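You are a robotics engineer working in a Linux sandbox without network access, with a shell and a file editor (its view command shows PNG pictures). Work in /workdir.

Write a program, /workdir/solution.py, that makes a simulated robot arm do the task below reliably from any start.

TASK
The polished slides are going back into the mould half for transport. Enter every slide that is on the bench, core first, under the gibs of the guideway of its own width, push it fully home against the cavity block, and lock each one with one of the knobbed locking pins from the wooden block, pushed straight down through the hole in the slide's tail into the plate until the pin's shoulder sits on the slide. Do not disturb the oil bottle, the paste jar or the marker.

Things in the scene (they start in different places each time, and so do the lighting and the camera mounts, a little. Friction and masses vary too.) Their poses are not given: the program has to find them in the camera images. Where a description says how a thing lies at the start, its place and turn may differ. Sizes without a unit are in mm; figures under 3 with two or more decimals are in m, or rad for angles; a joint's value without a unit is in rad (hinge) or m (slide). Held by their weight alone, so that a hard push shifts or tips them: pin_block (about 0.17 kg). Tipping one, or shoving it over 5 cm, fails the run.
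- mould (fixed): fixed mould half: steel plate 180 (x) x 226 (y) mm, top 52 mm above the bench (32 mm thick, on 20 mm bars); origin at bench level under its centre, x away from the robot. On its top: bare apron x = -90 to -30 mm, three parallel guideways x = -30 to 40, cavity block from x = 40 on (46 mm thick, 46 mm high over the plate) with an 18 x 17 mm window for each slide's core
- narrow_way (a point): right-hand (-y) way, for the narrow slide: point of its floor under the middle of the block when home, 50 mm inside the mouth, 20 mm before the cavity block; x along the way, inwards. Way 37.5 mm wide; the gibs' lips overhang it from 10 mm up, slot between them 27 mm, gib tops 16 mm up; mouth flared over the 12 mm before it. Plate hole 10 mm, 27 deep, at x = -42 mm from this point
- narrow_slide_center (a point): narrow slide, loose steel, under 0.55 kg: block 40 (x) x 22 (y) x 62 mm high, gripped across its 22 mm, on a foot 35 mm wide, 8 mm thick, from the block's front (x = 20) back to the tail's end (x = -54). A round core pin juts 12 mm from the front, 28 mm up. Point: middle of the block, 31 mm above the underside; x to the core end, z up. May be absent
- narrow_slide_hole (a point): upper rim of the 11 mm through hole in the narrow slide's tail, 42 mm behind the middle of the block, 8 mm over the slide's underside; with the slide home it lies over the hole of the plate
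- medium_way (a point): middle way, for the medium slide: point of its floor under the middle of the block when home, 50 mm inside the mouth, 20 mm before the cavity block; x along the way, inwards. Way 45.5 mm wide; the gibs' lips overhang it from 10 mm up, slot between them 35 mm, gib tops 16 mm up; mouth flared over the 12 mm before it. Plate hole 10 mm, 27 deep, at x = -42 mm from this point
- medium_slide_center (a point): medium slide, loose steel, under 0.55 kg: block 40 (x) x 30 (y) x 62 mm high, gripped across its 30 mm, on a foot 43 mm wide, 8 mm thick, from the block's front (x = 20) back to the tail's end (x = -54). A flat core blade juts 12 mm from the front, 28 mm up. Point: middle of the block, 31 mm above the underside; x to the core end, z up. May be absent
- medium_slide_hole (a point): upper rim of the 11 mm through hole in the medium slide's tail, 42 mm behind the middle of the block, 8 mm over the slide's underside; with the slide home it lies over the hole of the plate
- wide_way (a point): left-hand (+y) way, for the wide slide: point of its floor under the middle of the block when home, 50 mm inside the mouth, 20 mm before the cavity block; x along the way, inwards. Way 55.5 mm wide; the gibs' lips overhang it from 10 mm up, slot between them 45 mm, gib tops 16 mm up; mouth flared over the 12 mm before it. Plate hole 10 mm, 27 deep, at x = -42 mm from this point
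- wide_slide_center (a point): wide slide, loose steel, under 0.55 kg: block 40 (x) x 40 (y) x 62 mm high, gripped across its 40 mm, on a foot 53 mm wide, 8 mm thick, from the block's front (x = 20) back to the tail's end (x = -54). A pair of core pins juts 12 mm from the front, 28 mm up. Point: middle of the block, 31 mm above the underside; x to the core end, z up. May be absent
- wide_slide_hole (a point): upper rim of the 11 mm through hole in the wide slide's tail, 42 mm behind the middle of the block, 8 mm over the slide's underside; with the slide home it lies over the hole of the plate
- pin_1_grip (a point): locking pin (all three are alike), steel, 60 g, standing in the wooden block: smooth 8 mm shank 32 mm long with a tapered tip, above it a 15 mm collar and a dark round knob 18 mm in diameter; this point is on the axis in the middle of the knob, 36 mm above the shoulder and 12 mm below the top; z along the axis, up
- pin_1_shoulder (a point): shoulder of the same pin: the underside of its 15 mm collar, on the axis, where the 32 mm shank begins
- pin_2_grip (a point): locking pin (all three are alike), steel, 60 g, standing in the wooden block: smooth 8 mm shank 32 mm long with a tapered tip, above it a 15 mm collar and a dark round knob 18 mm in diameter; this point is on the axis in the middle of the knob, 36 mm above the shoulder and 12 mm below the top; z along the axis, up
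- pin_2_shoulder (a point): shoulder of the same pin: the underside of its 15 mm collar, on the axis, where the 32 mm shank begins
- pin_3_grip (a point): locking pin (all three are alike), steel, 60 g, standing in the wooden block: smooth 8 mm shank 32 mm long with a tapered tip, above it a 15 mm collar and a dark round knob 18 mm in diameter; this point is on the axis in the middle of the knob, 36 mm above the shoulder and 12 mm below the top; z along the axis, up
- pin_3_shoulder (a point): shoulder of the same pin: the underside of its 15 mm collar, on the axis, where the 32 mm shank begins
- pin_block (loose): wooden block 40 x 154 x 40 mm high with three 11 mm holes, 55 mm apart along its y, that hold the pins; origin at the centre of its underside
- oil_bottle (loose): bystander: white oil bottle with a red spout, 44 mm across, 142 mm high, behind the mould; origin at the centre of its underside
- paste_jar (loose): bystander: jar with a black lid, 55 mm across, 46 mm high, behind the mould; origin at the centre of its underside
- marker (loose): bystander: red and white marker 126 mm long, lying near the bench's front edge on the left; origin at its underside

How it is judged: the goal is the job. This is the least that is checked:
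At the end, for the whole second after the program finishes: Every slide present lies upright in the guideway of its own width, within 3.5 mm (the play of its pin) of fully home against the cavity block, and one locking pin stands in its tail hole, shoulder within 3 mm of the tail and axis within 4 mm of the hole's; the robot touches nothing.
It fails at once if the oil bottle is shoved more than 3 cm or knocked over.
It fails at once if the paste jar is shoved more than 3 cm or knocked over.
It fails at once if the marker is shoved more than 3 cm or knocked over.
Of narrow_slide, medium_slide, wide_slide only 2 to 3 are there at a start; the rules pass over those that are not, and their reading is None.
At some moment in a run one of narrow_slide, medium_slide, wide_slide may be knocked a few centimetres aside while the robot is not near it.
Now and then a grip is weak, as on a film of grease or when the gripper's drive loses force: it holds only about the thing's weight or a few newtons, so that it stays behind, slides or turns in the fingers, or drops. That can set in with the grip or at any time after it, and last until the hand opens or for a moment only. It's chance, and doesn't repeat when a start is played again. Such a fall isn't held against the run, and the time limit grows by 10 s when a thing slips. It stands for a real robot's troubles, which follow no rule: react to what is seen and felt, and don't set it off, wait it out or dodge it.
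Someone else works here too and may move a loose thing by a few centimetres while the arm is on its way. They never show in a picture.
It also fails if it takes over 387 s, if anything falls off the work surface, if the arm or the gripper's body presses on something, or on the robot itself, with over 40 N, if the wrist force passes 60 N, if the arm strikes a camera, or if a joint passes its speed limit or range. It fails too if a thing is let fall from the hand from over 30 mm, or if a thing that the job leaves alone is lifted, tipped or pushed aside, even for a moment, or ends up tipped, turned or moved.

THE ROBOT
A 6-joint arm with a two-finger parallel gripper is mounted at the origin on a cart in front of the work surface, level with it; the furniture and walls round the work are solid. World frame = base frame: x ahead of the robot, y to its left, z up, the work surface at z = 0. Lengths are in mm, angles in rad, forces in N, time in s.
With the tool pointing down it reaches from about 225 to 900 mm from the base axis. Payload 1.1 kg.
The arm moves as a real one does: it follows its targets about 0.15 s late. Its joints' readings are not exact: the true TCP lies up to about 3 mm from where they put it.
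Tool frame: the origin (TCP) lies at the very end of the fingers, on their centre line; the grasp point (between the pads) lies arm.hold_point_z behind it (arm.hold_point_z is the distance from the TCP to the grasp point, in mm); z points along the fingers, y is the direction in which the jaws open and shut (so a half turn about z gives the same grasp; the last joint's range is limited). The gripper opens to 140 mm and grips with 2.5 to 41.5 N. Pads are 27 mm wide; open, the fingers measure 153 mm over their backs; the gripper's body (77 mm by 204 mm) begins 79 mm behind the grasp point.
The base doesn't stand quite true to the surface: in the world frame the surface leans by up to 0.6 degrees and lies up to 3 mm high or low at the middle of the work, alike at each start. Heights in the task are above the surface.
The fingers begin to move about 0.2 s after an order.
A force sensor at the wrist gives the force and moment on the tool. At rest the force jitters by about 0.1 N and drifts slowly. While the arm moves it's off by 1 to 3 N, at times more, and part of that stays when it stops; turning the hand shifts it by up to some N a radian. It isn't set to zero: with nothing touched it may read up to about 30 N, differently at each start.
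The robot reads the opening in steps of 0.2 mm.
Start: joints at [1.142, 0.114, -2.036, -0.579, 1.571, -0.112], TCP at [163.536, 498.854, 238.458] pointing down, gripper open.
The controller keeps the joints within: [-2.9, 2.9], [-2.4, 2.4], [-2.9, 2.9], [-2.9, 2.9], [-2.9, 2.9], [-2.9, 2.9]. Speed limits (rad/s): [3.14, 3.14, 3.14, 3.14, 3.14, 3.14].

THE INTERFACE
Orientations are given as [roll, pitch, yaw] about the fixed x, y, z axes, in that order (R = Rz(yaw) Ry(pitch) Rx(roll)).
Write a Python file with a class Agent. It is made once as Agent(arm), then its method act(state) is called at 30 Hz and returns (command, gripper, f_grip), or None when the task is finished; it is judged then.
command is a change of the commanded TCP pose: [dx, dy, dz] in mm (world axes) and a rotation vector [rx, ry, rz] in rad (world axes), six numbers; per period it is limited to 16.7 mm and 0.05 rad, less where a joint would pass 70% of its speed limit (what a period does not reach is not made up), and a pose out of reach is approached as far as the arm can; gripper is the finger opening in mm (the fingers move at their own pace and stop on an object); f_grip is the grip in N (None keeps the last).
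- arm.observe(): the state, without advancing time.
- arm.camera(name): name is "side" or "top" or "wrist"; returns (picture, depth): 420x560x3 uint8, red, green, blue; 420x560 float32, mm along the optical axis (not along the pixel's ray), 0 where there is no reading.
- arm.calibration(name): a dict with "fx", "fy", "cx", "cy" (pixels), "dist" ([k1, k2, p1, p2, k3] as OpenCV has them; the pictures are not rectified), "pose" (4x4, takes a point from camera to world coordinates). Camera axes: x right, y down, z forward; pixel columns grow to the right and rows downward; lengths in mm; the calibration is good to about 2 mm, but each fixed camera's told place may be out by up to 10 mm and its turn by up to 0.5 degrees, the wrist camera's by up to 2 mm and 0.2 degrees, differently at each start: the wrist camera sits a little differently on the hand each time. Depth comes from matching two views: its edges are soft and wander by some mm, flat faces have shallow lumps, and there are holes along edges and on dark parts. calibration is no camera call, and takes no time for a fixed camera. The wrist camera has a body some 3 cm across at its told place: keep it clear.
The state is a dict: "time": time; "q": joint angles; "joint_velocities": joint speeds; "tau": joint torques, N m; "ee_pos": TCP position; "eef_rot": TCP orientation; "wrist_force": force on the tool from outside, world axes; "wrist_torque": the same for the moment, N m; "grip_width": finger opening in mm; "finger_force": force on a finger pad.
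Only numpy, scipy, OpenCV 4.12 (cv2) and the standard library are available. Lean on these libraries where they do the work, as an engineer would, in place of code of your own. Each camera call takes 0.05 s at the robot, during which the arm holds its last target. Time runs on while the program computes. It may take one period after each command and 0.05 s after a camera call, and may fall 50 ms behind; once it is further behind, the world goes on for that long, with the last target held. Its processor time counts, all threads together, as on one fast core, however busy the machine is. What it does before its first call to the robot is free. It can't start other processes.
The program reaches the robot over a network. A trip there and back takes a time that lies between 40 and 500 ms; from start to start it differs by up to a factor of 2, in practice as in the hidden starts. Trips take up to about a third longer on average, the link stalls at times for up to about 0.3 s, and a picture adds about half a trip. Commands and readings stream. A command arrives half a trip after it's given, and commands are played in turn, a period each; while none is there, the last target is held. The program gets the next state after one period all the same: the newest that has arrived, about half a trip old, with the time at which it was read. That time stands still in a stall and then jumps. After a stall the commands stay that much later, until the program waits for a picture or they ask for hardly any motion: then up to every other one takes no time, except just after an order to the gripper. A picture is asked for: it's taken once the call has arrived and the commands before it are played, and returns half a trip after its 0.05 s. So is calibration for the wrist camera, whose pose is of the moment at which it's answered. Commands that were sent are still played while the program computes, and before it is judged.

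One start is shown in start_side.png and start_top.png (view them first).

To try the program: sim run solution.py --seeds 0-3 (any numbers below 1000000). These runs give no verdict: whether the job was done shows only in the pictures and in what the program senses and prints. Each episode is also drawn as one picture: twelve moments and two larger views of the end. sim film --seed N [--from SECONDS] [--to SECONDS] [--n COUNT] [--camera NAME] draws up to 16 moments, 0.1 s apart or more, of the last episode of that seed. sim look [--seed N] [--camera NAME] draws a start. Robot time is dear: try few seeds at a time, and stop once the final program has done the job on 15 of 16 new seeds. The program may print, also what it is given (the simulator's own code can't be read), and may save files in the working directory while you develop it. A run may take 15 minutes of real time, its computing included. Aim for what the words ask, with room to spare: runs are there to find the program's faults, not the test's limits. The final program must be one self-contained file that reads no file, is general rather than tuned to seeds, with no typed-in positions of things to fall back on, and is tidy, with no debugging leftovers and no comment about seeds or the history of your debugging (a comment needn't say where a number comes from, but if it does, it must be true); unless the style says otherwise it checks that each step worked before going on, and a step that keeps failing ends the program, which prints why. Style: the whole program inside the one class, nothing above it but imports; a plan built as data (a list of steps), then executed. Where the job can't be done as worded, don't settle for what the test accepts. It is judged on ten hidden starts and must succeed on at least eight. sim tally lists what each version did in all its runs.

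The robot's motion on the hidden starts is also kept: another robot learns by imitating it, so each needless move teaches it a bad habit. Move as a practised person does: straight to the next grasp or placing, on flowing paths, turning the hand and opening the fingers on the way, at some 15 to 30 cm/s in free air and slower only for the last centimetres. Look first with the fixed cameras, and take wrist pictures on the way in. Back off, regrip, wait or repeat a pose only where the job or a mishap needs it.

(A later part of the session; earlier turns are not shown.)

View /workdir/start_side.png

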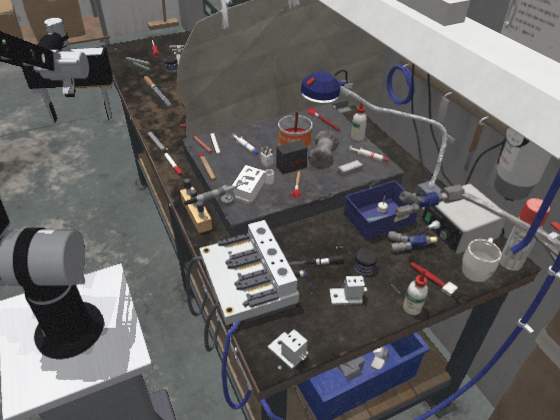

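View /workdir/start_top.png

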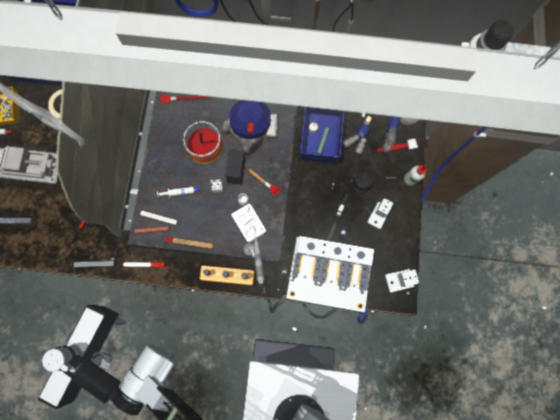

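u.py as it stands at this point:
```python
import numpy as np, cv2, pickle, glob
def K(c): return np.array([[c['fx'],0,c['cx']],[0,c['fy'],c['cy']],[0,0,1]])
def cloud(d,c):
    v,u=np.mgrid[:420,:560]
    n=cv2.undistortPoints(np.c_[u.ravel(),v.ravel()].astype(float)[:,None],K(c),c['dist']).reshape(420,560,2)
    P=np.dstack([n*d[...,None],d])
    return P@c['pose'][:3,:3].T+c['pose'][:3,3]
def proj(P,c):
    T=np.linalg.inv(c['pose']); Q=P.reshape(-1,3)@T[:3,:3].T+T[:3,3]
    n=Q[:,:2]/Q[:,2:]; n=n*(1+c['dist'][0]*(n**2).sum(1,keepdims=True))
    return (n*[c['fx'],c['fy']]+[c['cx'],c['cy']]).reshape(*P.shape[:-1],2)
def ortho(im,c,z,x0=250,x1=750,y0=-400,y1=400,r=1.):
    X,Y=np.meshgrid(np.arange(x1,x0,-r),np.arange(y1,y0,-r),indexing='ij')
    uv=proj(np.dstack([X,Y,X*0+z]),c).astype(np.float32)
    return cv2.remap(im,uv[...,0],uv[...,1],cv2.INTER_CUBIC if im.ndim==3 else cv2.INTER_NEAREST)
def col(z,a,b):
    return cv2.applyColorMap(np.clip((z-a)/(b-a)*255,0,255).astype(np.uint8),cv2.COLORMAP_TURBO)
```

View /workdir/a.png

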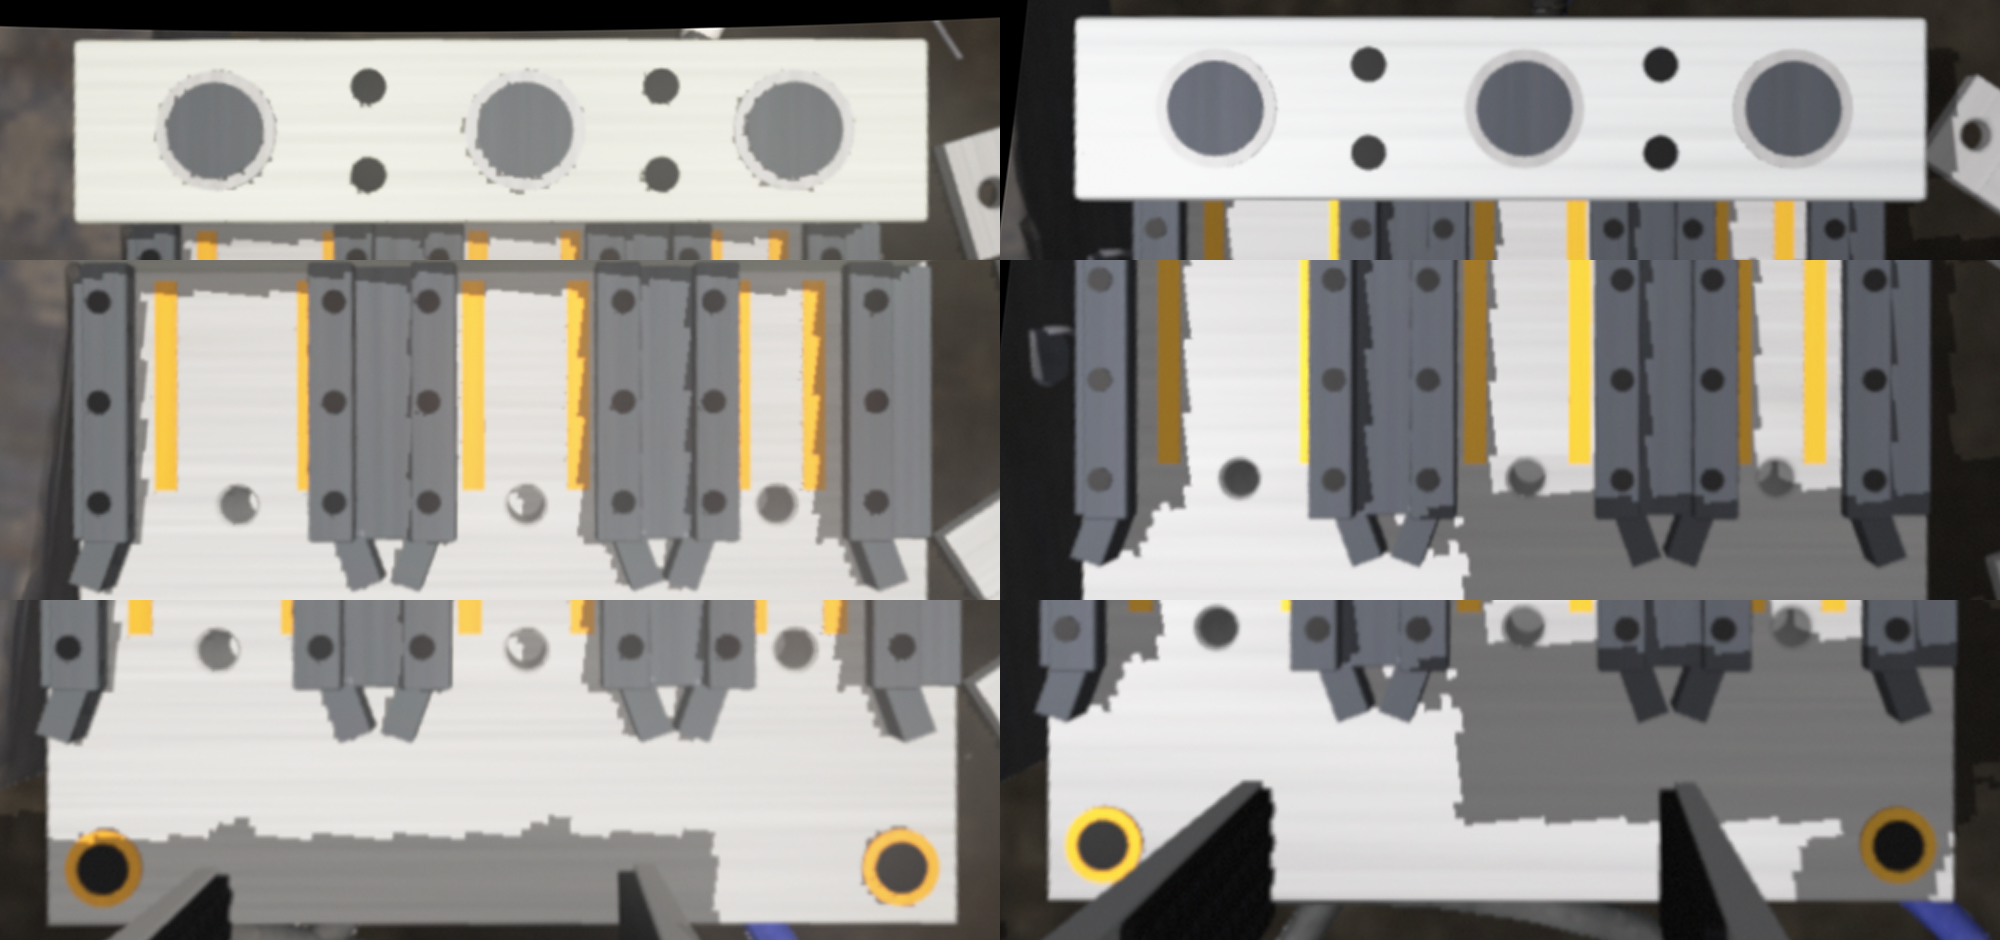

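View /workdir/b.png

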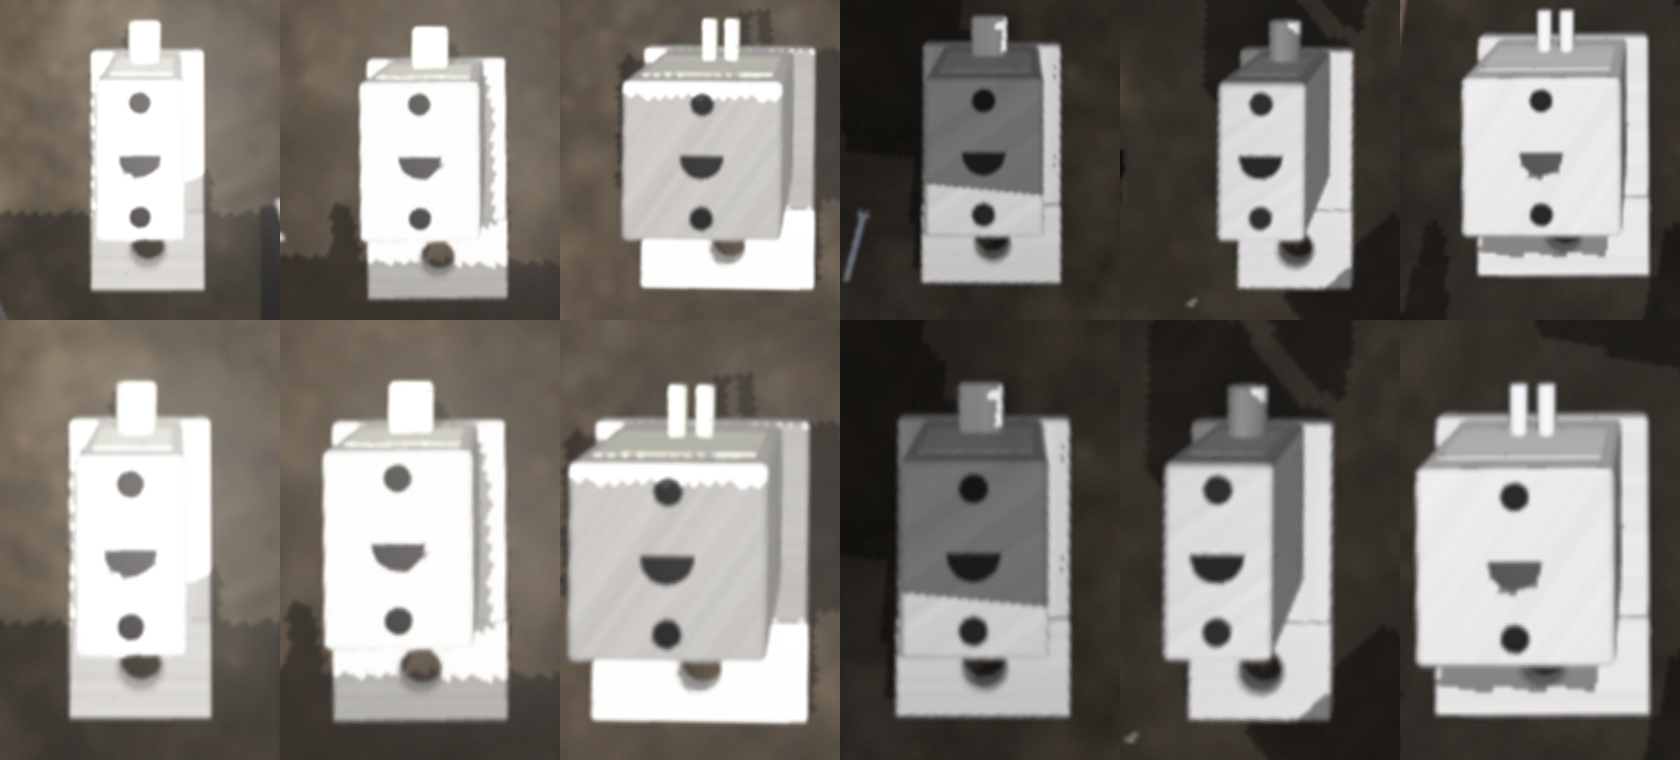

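```bash
cd /workdir; cat > ba.py <<'E'
from u import *
from scipy.spatial.transform import Rotation as R
from scipy.optimize import least_squares
np.set_printoptions(linewidth=200,suppress=True,precision=2)
def TR(x):
    T=np.eye(4);T[:3,:3]=R.from_rotvec(x[3:]).as_matrix();T[:3,3]=x[:3];return T
ap=lambda T,P:P@T[:3,:3].T+T[:3,3]
def dot(g,c,T,p,r,reach):
    s=.25;n=int((r+1.5+reach)/s);m=int((r+1.5)/s)
    Y,X=np.mgrid[-n:n+1,-n:n+1]*s
    uv=proj(ap(T,np.dstack([X+p[0],Y+p[1],X*0+p[2]])),c).astype(np.float32)
    if uv.min()<0 or uv[...,0].max()>559 or uv[...,1].max()>380: return None
    I=cv2.remap(g,uv[...,0],uv[...,1],cv2.INTER_LINEAR)
    t=np.clip((np.hypot(X,Y)[n-m:n+m+1,n-m:n+m+1]-r)/1.+.5,0,1).astype(np.float32)
    S=cv2.matchTemplate(I,t,cv2.TM_CCOEFF_NORMED);_,v,_,(j,i)=cv2.minMaxLoc(S)
    if v<.7 or min(i,j)==0 or max(i,j)==len(S)-1: return None
    f=lambda a,b,c:(a-c)/(2*(a-2*b+c))
    return p+[(j+f(*S[i,j-1:j+2])-(n-m))*s,(i+f(*S[i-1:i+2,j])-(n-m))*s,0],v
W=[70.9,-6.3,-73.7];Hf=[29,24,20]
M=[(x,w+s*h,68.3,3.1) for w,h in zip(W,Hf) for s in(-1,1) for x in(-20,5,30)]+[(x,y,98.2,4.5) for x in(52,74) for y in(32.5,-40)]+[(63,w,97.5,12) for w in W]+[(-76,y,52.5,6.3) for y in(99,-99)]
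M=np.array(M);obs=[];Ts=[];C=[];DP=[]
for f,o in [('d/w217159116.pk',[507.92,-3.25,-4.49,0.124]),('d/w217161747.pk',[485.5,-27.3,-4.33,-.1158])]:
    D,L=pickle.load(open(f,'rb'))
    for tag,im,d,c,st in D[4:7]:
        T=TR(np.r_[o[:3],.006,0,o[3]]);g=np.log(im.mean(2).astype(np.float32)+10)
        for k,m in enumerate(M):
            r=dot(g,c,T,m[:3],m[3],3)
            if r: obs.append((len(Ts),k,*proj(ap(T,r[0][None]),c)[0],r[1]))
        Ts.append(T);C.append(c)
        Q=ap(np.linalg.inv(T),cloud(d,c)[d>0])
        a=Q[(abs(Q[:,2]-52)<2.5)&(Q[:,0]>-85)&(Q[:,0]<-45)&(abs(Q[:,1])<105)];b=Q[(abs(Q[:,2]-98)<2.5)&(abs(Q[:,0]-63)<20)&(abs(Q[:,1])<100)&(np.abs(Q[:,1:2]-W).min(1)>17)]
        DP.append((ap(T,np.r_[a[::50],b[::50]]),np.r_[np.full(len(a[::50]),52),np.full(len(b[::50]),98)]))
obs=np.array(obs);print(len(obs),np.percentile(obs[:,4],[10,50,90]))
def res(x):
    P=x[36:].reshape(-1,3);r=[]
    for i in range(6):
        T=Ts[i]@TR(x[6*i:6*i+6]);o=obs[obs[:,0]==i]
        r+=[(proj(ap(T,P[o[:,1].astype(int)]),C[i])-o[:,2:4]).ravel(),.1*(ap(np.linalg.inv(T),DP[i][0])[:,2]-DP[i][1])]
    return np.concatenate(r+[((P-M[:,:3])*[.02,.02,.3]).ravel()])
s=least_squares(res,np.r_[np.zeros(36),M[:,:3].ravel()],loss='soft_l1',f_scale=.3,x_scale='jac')
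print(s.x[36:].reshape(-1,3).T);print(np.std(s.fun))
for i in range(6):
    T=Ts[i]@TR(s.x[6*i:6*i+6]);print(T[:3,3],R.from_matrix(T[:3,:3]).as_euler('xyz',True))
    print(np.median((ap(np.linalg.inv(T),DP[i][0])[:,2]-DP[i][1])))
k=np.argmin(abs(L[:,0]-22.6));print(L[k-30:k+40:10,[0,5,6,7]])
e=np.linalg.norm(L[:,1:4]-L[:,5:8]+[.3,.7,.74],axis=1); print(np.c_[L[:,0],L[:,1:4],e][150:200])
E
python3 ba.py
```

```text
143 [0.91 0.96 0.98]
[[-20.     5.02  30.03 -20.03   5.04  30.09 -20.02   5.    29.99 -20.     4.99  30.05 -20.04   4.98  29.96 -19.97   5.02  29.98  52.08  52.03  74.13  74.09  63.2   63.15  63.11 -76.5  -76.39]
 [ 41.64  41.67  41.67 100.11 100.08 100.05 -30.67 -30.63 -30.55  17.88  17.85  17.86 -93.67 -93.69 -93.64 -53.28 -53.27 -53.33  32.73 -40.41  32.66 -40.41  71.14  -6.34 -73.74  99.25 -99.67]
 [ 68.38  68.27  68.32  67.99  67.99  67.9   67.93  68.18  68.38  68.2   68.14  68.13  68.26  68.34  68.22  68.35  68.42  68.33  98.06  98.2   98.22  98.31  97.7   97.67  97.97  52.26  52.64]]
0.09117677362542283
[507.49  -3.42  -4.04] [0.41 0.01 7.2 ]
-0.2628584779466081
[507.14  -3.14  -4.47] [0.43 0.06 7.24]
-0.23775014830375696
[507.85  -3.22  -3.87] [ 0.46 -0.3   7.21]
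-0.19343898254894754
[485.8  -27.14  -4.15] [ 0.43  0.01 -6.68]
0.1395141732259333
[485.41 -26.9   -4.63] [ 0.37  0.07 -6.66]
0.2212470795797934
[485.63 -27.16  -4.4 ] [ 0.23  0.07 -6.65]
0.2013181294619102
[[  21.6   656.4    11.13  159.96]
 [  21.95  649.81    1.17  160.88]
 [  22.26  614.62  -54.64  161.02]
 [  22.61  553.31 -150.96  161.37]
 [  22.95  512.09 -214.46  161.3 ]
 [  23.28  505.   -225.16  160.89]
 [  24.12  504.84 -225.82  160.75]]
[[  6.45 393.13 253.1  198.3   13.49]
 [  6.47 393.13 252.9  198.77  12.75]
 [  6.53 393.13 252.73 199.16  10.48]
 [  6.55 393.13 252.61 199.45  10.09]
 [  6.6  393.13 252.51 199.68   8.37]
 [  6.63 393.13 252.44 199.83   7.36]
 [  6.65 393.13 252.4  199.93   6.92]
 [  6.7  393.13 252.38 199.98   5.52]
 [  6.72 393.13 252.37 200.     5.12]
 [  6.76 393.13 252.37 200.     4.18]
 [  6.8  393.13 252.37 200.     3.42]
 [  6.82 393.13 252.37 200.     3.16]
 [  6.86 393.13 252.37 200.     2.63]
 [  6.9  393.13 252.37 200.     2.19]
 [  6.92 393.13 252.37 200.     1.93]
 [  6.96 393.13 252.37 200.     1.61]
 [  7.   393.13 252.37 200.     1.26]
 [  7.03 393.13 252.37 200.     1.08]
 [  7.07 393.13 252.37 200.     0.85]
 [  7.1  393.13 252.37 200.     0.71]
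 [  7.12 393.13 252.37 200.     0.63]
 [  7.17 393.13 252.37 200.     0.51]
 [  7.71 393.13 252.35 200.     0.02]
 [  7.74 393.18 252.18 200.     0.18]
 [  7.77 393.31 251.75 200.     0.62]
 [  7.81 393.55 250.96 200.     1.46]
 [  7.85 393.94 249.7  200.     2.77]
 [  7.88 394.48 247.9  200.     4.64]
 [  7.92 395.2  245.52 200.     7.14]
 [  7.94 396.11 242.49 200.    10.3 ]
 [  7.97 397.23 238.8  200.    14.14]
 [  8.01 398.56 234.42 200.    18.62]
 [  8.04 400.1  229.34 200.    23.69]
 [  8.07 401.84 223.56 200.    29.32]
 [  8.12 403.79 217.11 200.    35.21]
 [  8.14 405.94 210.   200.    41.83]
 [  8.18 408.28 202.27 200.    48.39]
 [  8.21 410.8  193.96 200.    54.99]
 [  8.24 413.47 185.11 200.    61.54]
 [  8.28 416.3  175.78 200.    67.  ]
 [  8.31 419.25 166.02 200.    74.12]
 [  8.35 422.31 155.9  200.    78.69]
 [  8.38 425.46 145.49 200.    85.46]
 [  8.42 428.68 134.86 200.    88.9 ]
 [  8.45 431.94 124.08 200.    93.3 ]
 [  8.48 435.22 113.22 200.    97.13]
 [  8.51 438.51 102.36 200.   102.44]
 [  8.55 441.77  91.57 200.   102.93]
 [  8.58 444.99  80.94 200.   104.92]
 [  8.6  448.14  70.53 200.   111.21]]
```

```bash
cd /workdir; cat > v.py <<'E'
from u import *
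from scipy.optimize import least_squares
from scipy import signal
np.set_printoptions(linewidth=200,suppress=True,precision=3)
for f in ['d/w217159116.pk','d/w217161747.pk']:
    D,L=pickle.load(open(f,'rb'))
    br=np.r_[0,np.where(np.diff(L[:,0])>.38)[0]+1,len(L)]
    for a,b in list(zip(br,br[1:]))[:6]:
        S=L[a:b]; dp=S[-1,1:5]-S[0,1:5]; k=np.argmax(abs(dp[:3]))
        if b-a<25: continue
        tc=S[0,0]+np.arange(len(S))/30; t=np.arange(tc[0],tc[-1]+1,.005)
        def r(x):
            u=np.interp(t-x[0],tc,S[:,1+k]-S[0,1+k])
            y=signal.lsim(([1],[x[2]**2,x[1],1]),u,t-t[0])[1]
            return np.interp(S[:,0],t,y)-(S[:,5+k]-S[0,5+k])
        s=least_squares(r,[.15,.15,.05],diff_step=1e-3); print(dp,s.x,np.std(s.fun))
    # kinematics
    q=L[:,11:17]; p=L[:,5:8]
    rad=p[:,0]*np.cos(q[:,0])+p[:,1]*np.sin(q[:,0]); lat=-p[:,0]*np.sin(q[:,0])+p[:,1]*np.cos(q[:,0])
    print(lat.mean(),lat.std(), q.min(0),q.max(0))
    a2=q[:,1];a3=q[:,1]-q[:,2]
    A=np.c_[np.sin(a2),np.cos(a2),np.sin(a3),np.cos(a3),a2*0+1]
    for y in(rad,p[:,2]): s=np.linalg.lstsq(A,y)[0]; print(s,np.std(A@s-y))
E
python3 v.py
```

```text
[ 207.257 -198.383  -37.712    0.317] [0.305 0.148 0.084] 0.30750959860201393
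[  0.     29.953 -69.89    0.   ] [0.405 0.058 0.022] 0.0645633192073265
[  0.    -29.999  69.997  -1.571] [0.356 0.117 0.   ] 0.2590757670029228
[ 111.596 -297.15     0.       0.134] [0.287 0.177 0.114] 0.2680574248134196
[ -1.979  -0.266 -64.898   0.   ] [0.362 0.073 0.036] 0.0673317438160363
[-41.56   -5.584 -24.961   0.   ] [0.359 0.092 0.055] 0.02464944141338368
58.68656725828826 0.026561983086139256 [-0.511  0.018 -2.408 -1.046  1.571 -1.013] [ 1.142  0.624 -1.68  -0.578  1.571  1.931]
[438.077   5.255 388.645  -7.484 137.244] 0.42724656530113925
[  0.874 440.21    5.587 375.24    1.541] 0.2820616675205556
[ 229.894 -245.776  -37.714    0.317] [0.267 0.08  0.005] 0.1983965889443706
[  0.     29.953 -69.89    0.   ] [0.289 0.049 0.004] 0.1337356486511651
[  0.    -29.999  69.997  -1.571] [0.264 0.097 0.   ] 0.3412003494499989
[  84.185 -278.286    0.      -0.116] [0.183 0.155 0.091] 0.4834319598171737
[ -1.983   0.232 -64.898   0.   ] [0.256 0.071 0.035] 0.13127208517668074
[-41.651   4.864 -24.961   0.   ] [0.231 0.094 0.053] 0.13372422492333685
58.68239014698521 0.02487969361489414 [-0.581  0.011 -2.419 -1.077  1.571 -2.313] [ 1.142  0.581 -1.762 -0.578  1.571  2.832]
[436.571   0.328 387.127  -6.409 144.128] 0.38665449021238135
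[ -0.122 436.95    4.573 375.961   6.108] 0.2553567212013996
```

```bash
cd /workdir; cat > probe3.py <<'E'
import numpy as np, pickle, time
class Agent:
    def __init__(s, arm): s.arm=arm
    def act(s, st):
        D={c:(*s.arm.camera(c), s.arm.calibration(c)) for c in ['top','side']}; D['st']=st
        n='d/p%d.pk'%(time.time()*1000%1e9); print(n)
        pickle.dump(D,open('/workdir/'+n,'wb'))
E
sim run probe3.py --seeds 8-27 | grep -E "^seed.*ran|d/p" | paste - - > probe3.txt; cat probe3.txt
cat > v.py <<'E'
from u import *
F=[l.split()[-1] for l in open('probe3.txt')]
A=[]
for i,f in enumerate(F):
    im,d,c=pickle.load(open(f,'rb'))['top']
    o=ortho(im[...,::-1].copy(),c,50,300,850,-350,400,1.6); cv2.putText(o,str(i+8),(5,20),0,.7,(0,255,0),2); A.append(o)
cv2.imwrite('a.png',np.vstack([np.hstack(A[i:i+4]) for i in range(0,20,4)]))
E
python3 v.py
```

View /workdir/a.png

```text
seed 8: ran (2.1 s)	    d/p217652523.pk
seed 9: ran (2.29 s)	    d/p217652276.pk
seed 10: ran (1.95 s)	    d/p217650745.pk
seed 11: ran (2.29 s)	    d/p217651236.pk
seed 12: ran (2.07 s)	    d/p217670023.pk
seed 13: ran (2.13 s)	    d/p217672393.pk
seed 14: ran (2.23 s)	    d/p217672122.pk
seed 15: ran (1.92 s)	    d/p217673741.pk
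seed 16: ran (2.17 s)	    d/p217686854.pk
seed 17: ran (2.22 s)	    d/p217688397.pk
seed 18: ran (2.02 s)	    d/p217687598.pk
seed 19: ran (2.16 s)	    d/p217691020.pk
seed 20: ran (2.09 s)	    d/p217702235.pk
seed 21: ran (2.08 s)	    d/p217701789.pk
seed 22: ran (2.0 s)	    d/p217706669.pk
seed 23: ran (2.02 s)	    d/p217708678.pk
seed 24: ran (2.07 s)	    d/p217718606.pk
seed 25: ran (1.92 s)	    d/p217718911.pk
seed 26: ran (2.23 s)	    d/p217721737.pk
seed 27: ran (2.14 s)	    d/p217723681.pk
```

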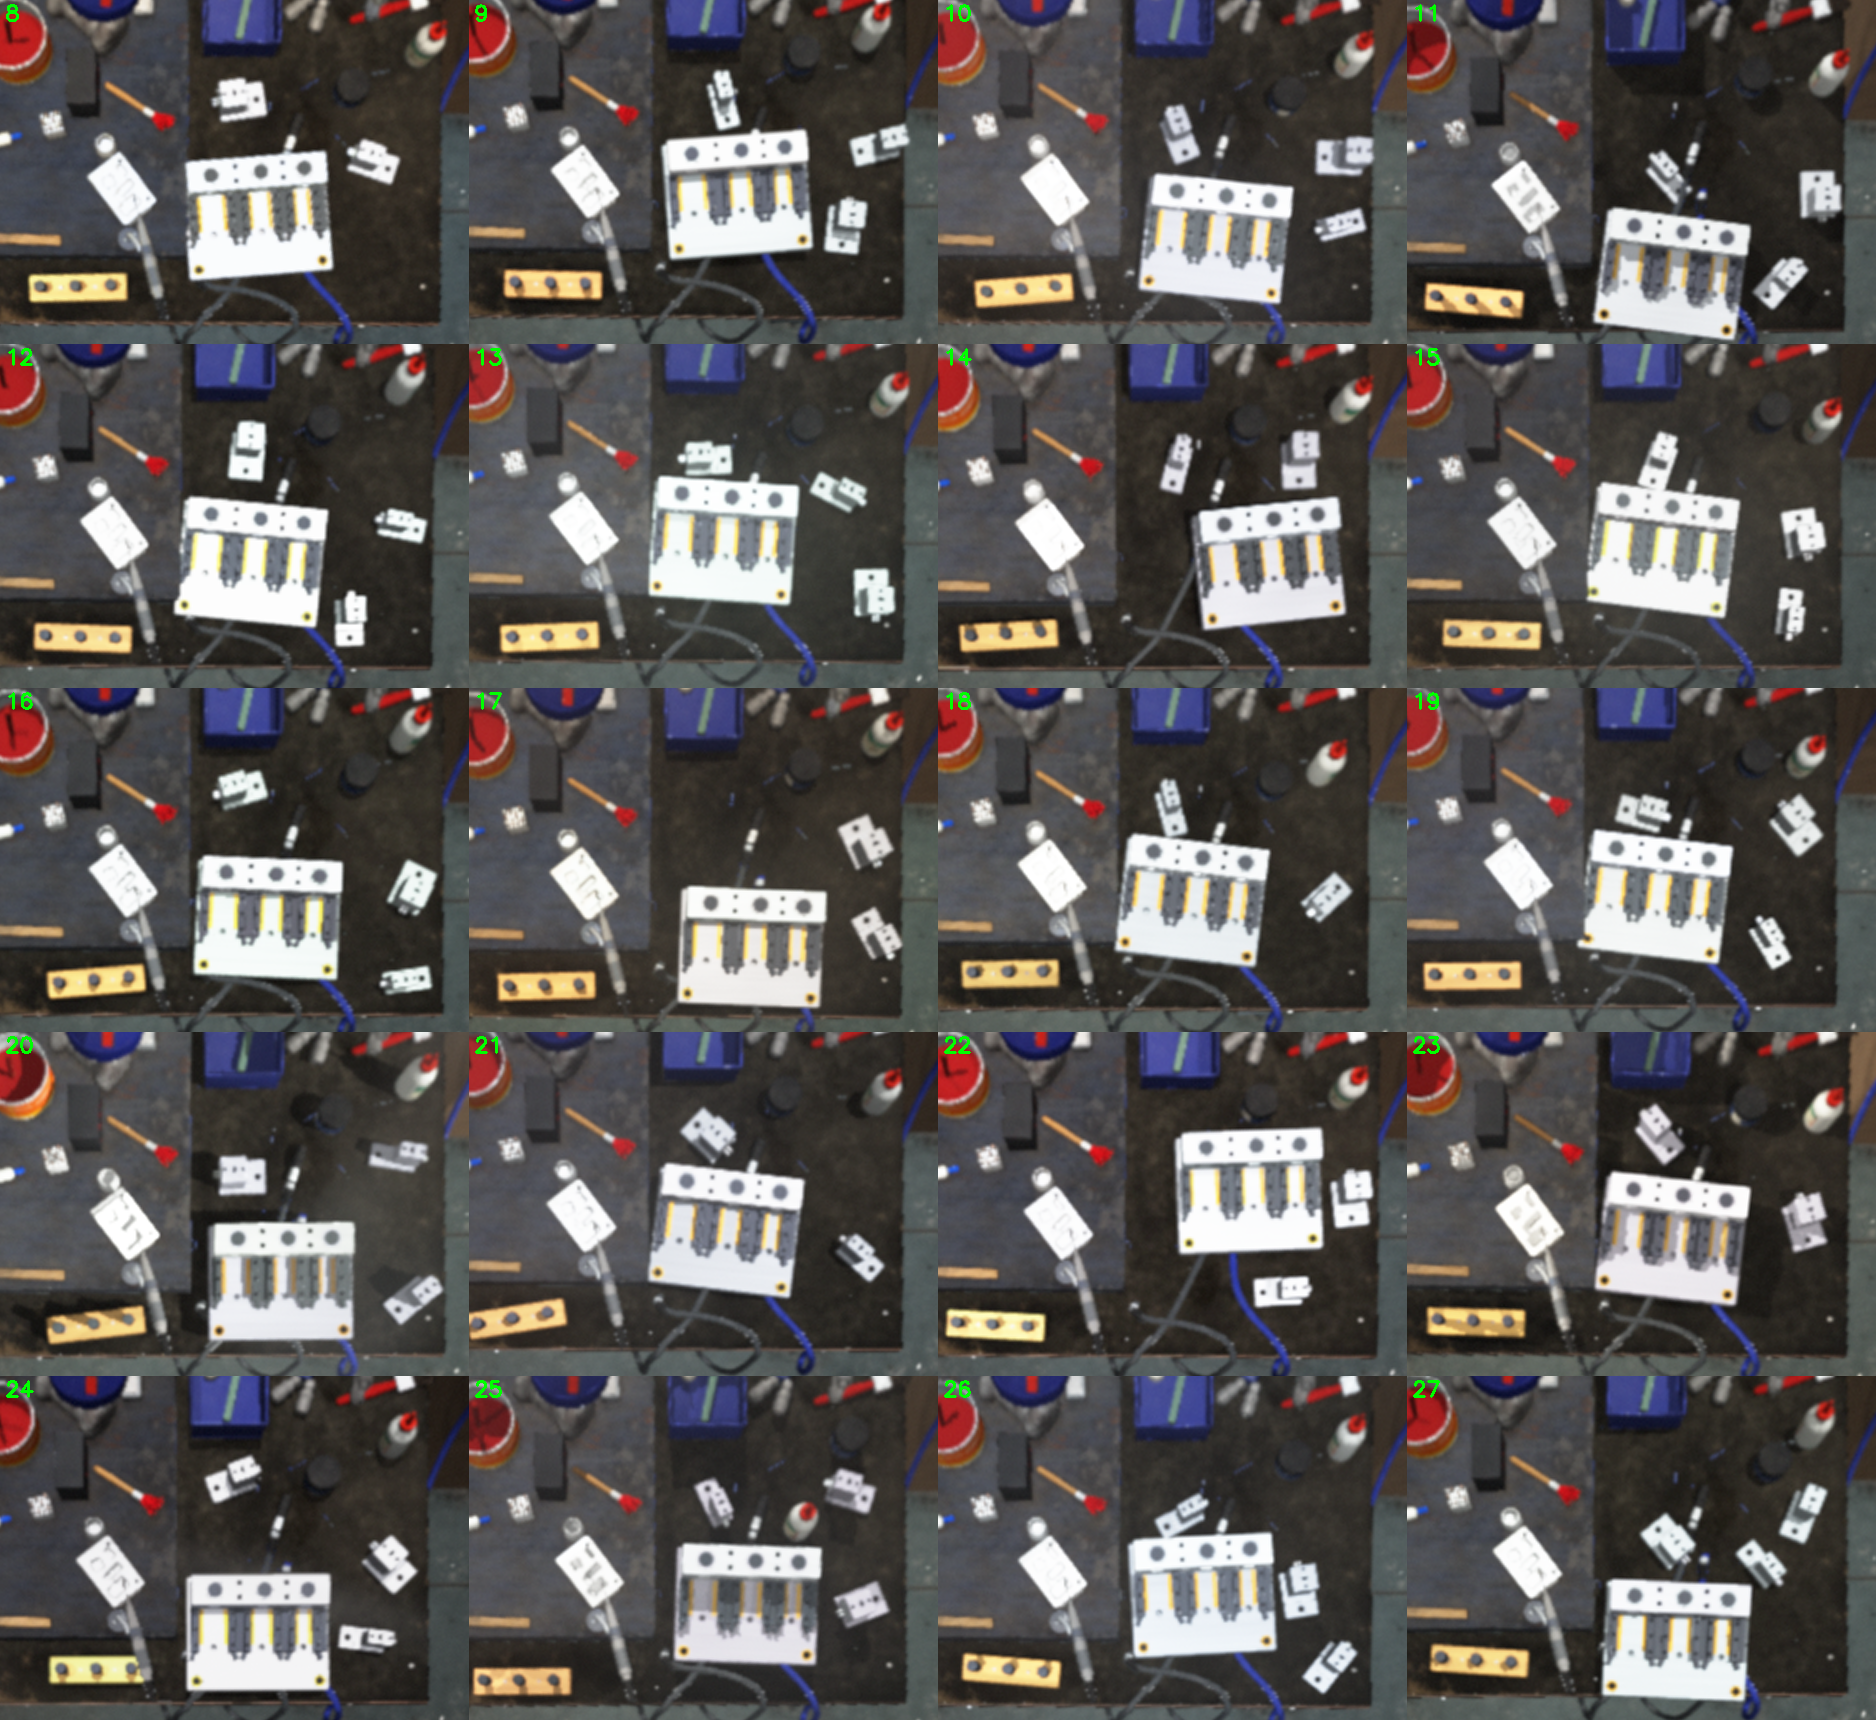

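```bash
cd /workdir; cat > v.py <<'E'
from u import *
np.set_printoptions(linewidth=200,suppress=True,precision=1)
F=[l.split()[-1] for l in open('probe3.txt')]
A=[]
for i,f in enumerate(F):
    D=pickle.load(open(f,'rb')); out=[]
    for n in ['top','side']:
        im,d,c=D[n];P=cloud(d,c);I=im.astype(int)
        k=(d>0)&(I[...,0]>I[...,1]+70)&(P[...,2]>85)&(P[...,2]<160)&(P[...,1]<0)&(P[...,0]<860)&(P[...,1]>-320)&(P[...,0]>500)
        if k.sum()==0: out.append(None); continue
        m=np.median(P[k],0); r=np.linalg.norm(P[...,:2]-m[:2],axis=2); kk=(r<25)&(d>0)&(P[...,2]<200)
        out.append(np.r_[k.sum(),m,P[kk][:,2].max()])
        if n=='side' and i in(0,10,17):
            u,v=proj(m[None],c)[0].astype(int); z=col(P[...,2],0,160)
            A.append(cv2.resize(np.hstack([im[v-20:v+45,u-25:u+25,::-1],z[v-20:v+45,u-25:u+25]]),None,fx=5,fy=5))
    print(i+8,*out)
cv2.imwrite('a.png',np.hstack(A))
E
python3 v.py
```

View /workdir/a.png

```text
8 [  47.   776.7 -278.5  108.5  122.1] [  39.   772.6 -291.9  105.   120.3]
9 [  47.   807.1 -242.   107.4  119.1] [  44.   791.3 -238.6   98.3  109.5]
10 [  43.   765.7 -266.6   99.9  114.1] [  79.   762.2 -260.5  105.3  119.3]
11 [  50.   737.1 -275.4  103.5  113.9] [  71.   749.2 -276.   112.4  127. ]
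12 [  40.   796.1 -249.1   98.6  112.9] [  28.   787.  -249.3  102.4  112.2]
13 [  41.   766.8 -267.8  111.9  129.1] [  69.   752.7 -279.9  107.1  120. ]
14 [  42.   758.3 -260.4  107.8  119.5] [  92.   758.9 -275.8   98.7  113. ]
15 [  50.   729.  -261.8  101.7  119.1] [  58.   723.1 -270.6   99.5  115.3]
16 [  39.   784.5 -255.8  106.2  120.6] [  43.   792.4 -256.6  105.8  120.5]
17 [  44.   777.9 -261.8  100.4  111.9] [  67.   778.7 -277.5  103.   115.3]
18 [  50.   735.2 -227.1   92.5  106.6] [  56.   726.1 -226.9  108.6  119.7]
19 [  41.   741.  -237.7   99.7  116.8] [  72.   736.1 -252.1  102.6  119.1]
20 [  39.   773.4 -265.6  116.7  130.9] [  73.   779.9 -263.6  101.2  114.1]
21 [  52.   753.4 -258.1  110.8  127.5] [  53.   735.5 -272.2   93.3  105.3]
22 [  42.   758.  -252.6  109.2  126. ] [  47.   757.9 -253.6  105.9  119. ]
23 [  51.   725.3 -265.2  104.3  120.8] [  87.   720.1 -260.6  101.1  117.2]
24 [  35.   755.1 -237.2   96.4  109.4] [  37.   762.8 -260.3  100.3  112.2]
25 [  43.   619.2 -131.4   97.6  113.3] [  32.   625.  -126.1  108.9  120.8]
26 [  44.   751.4 -253.1  103.8  120. ] [  57.   763.7 -259.   102.5  114.8]
27 [  54.   771.8 -250.   107.5  125.4] [  77.   762.3 -250.1  100.5  114.6]
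```

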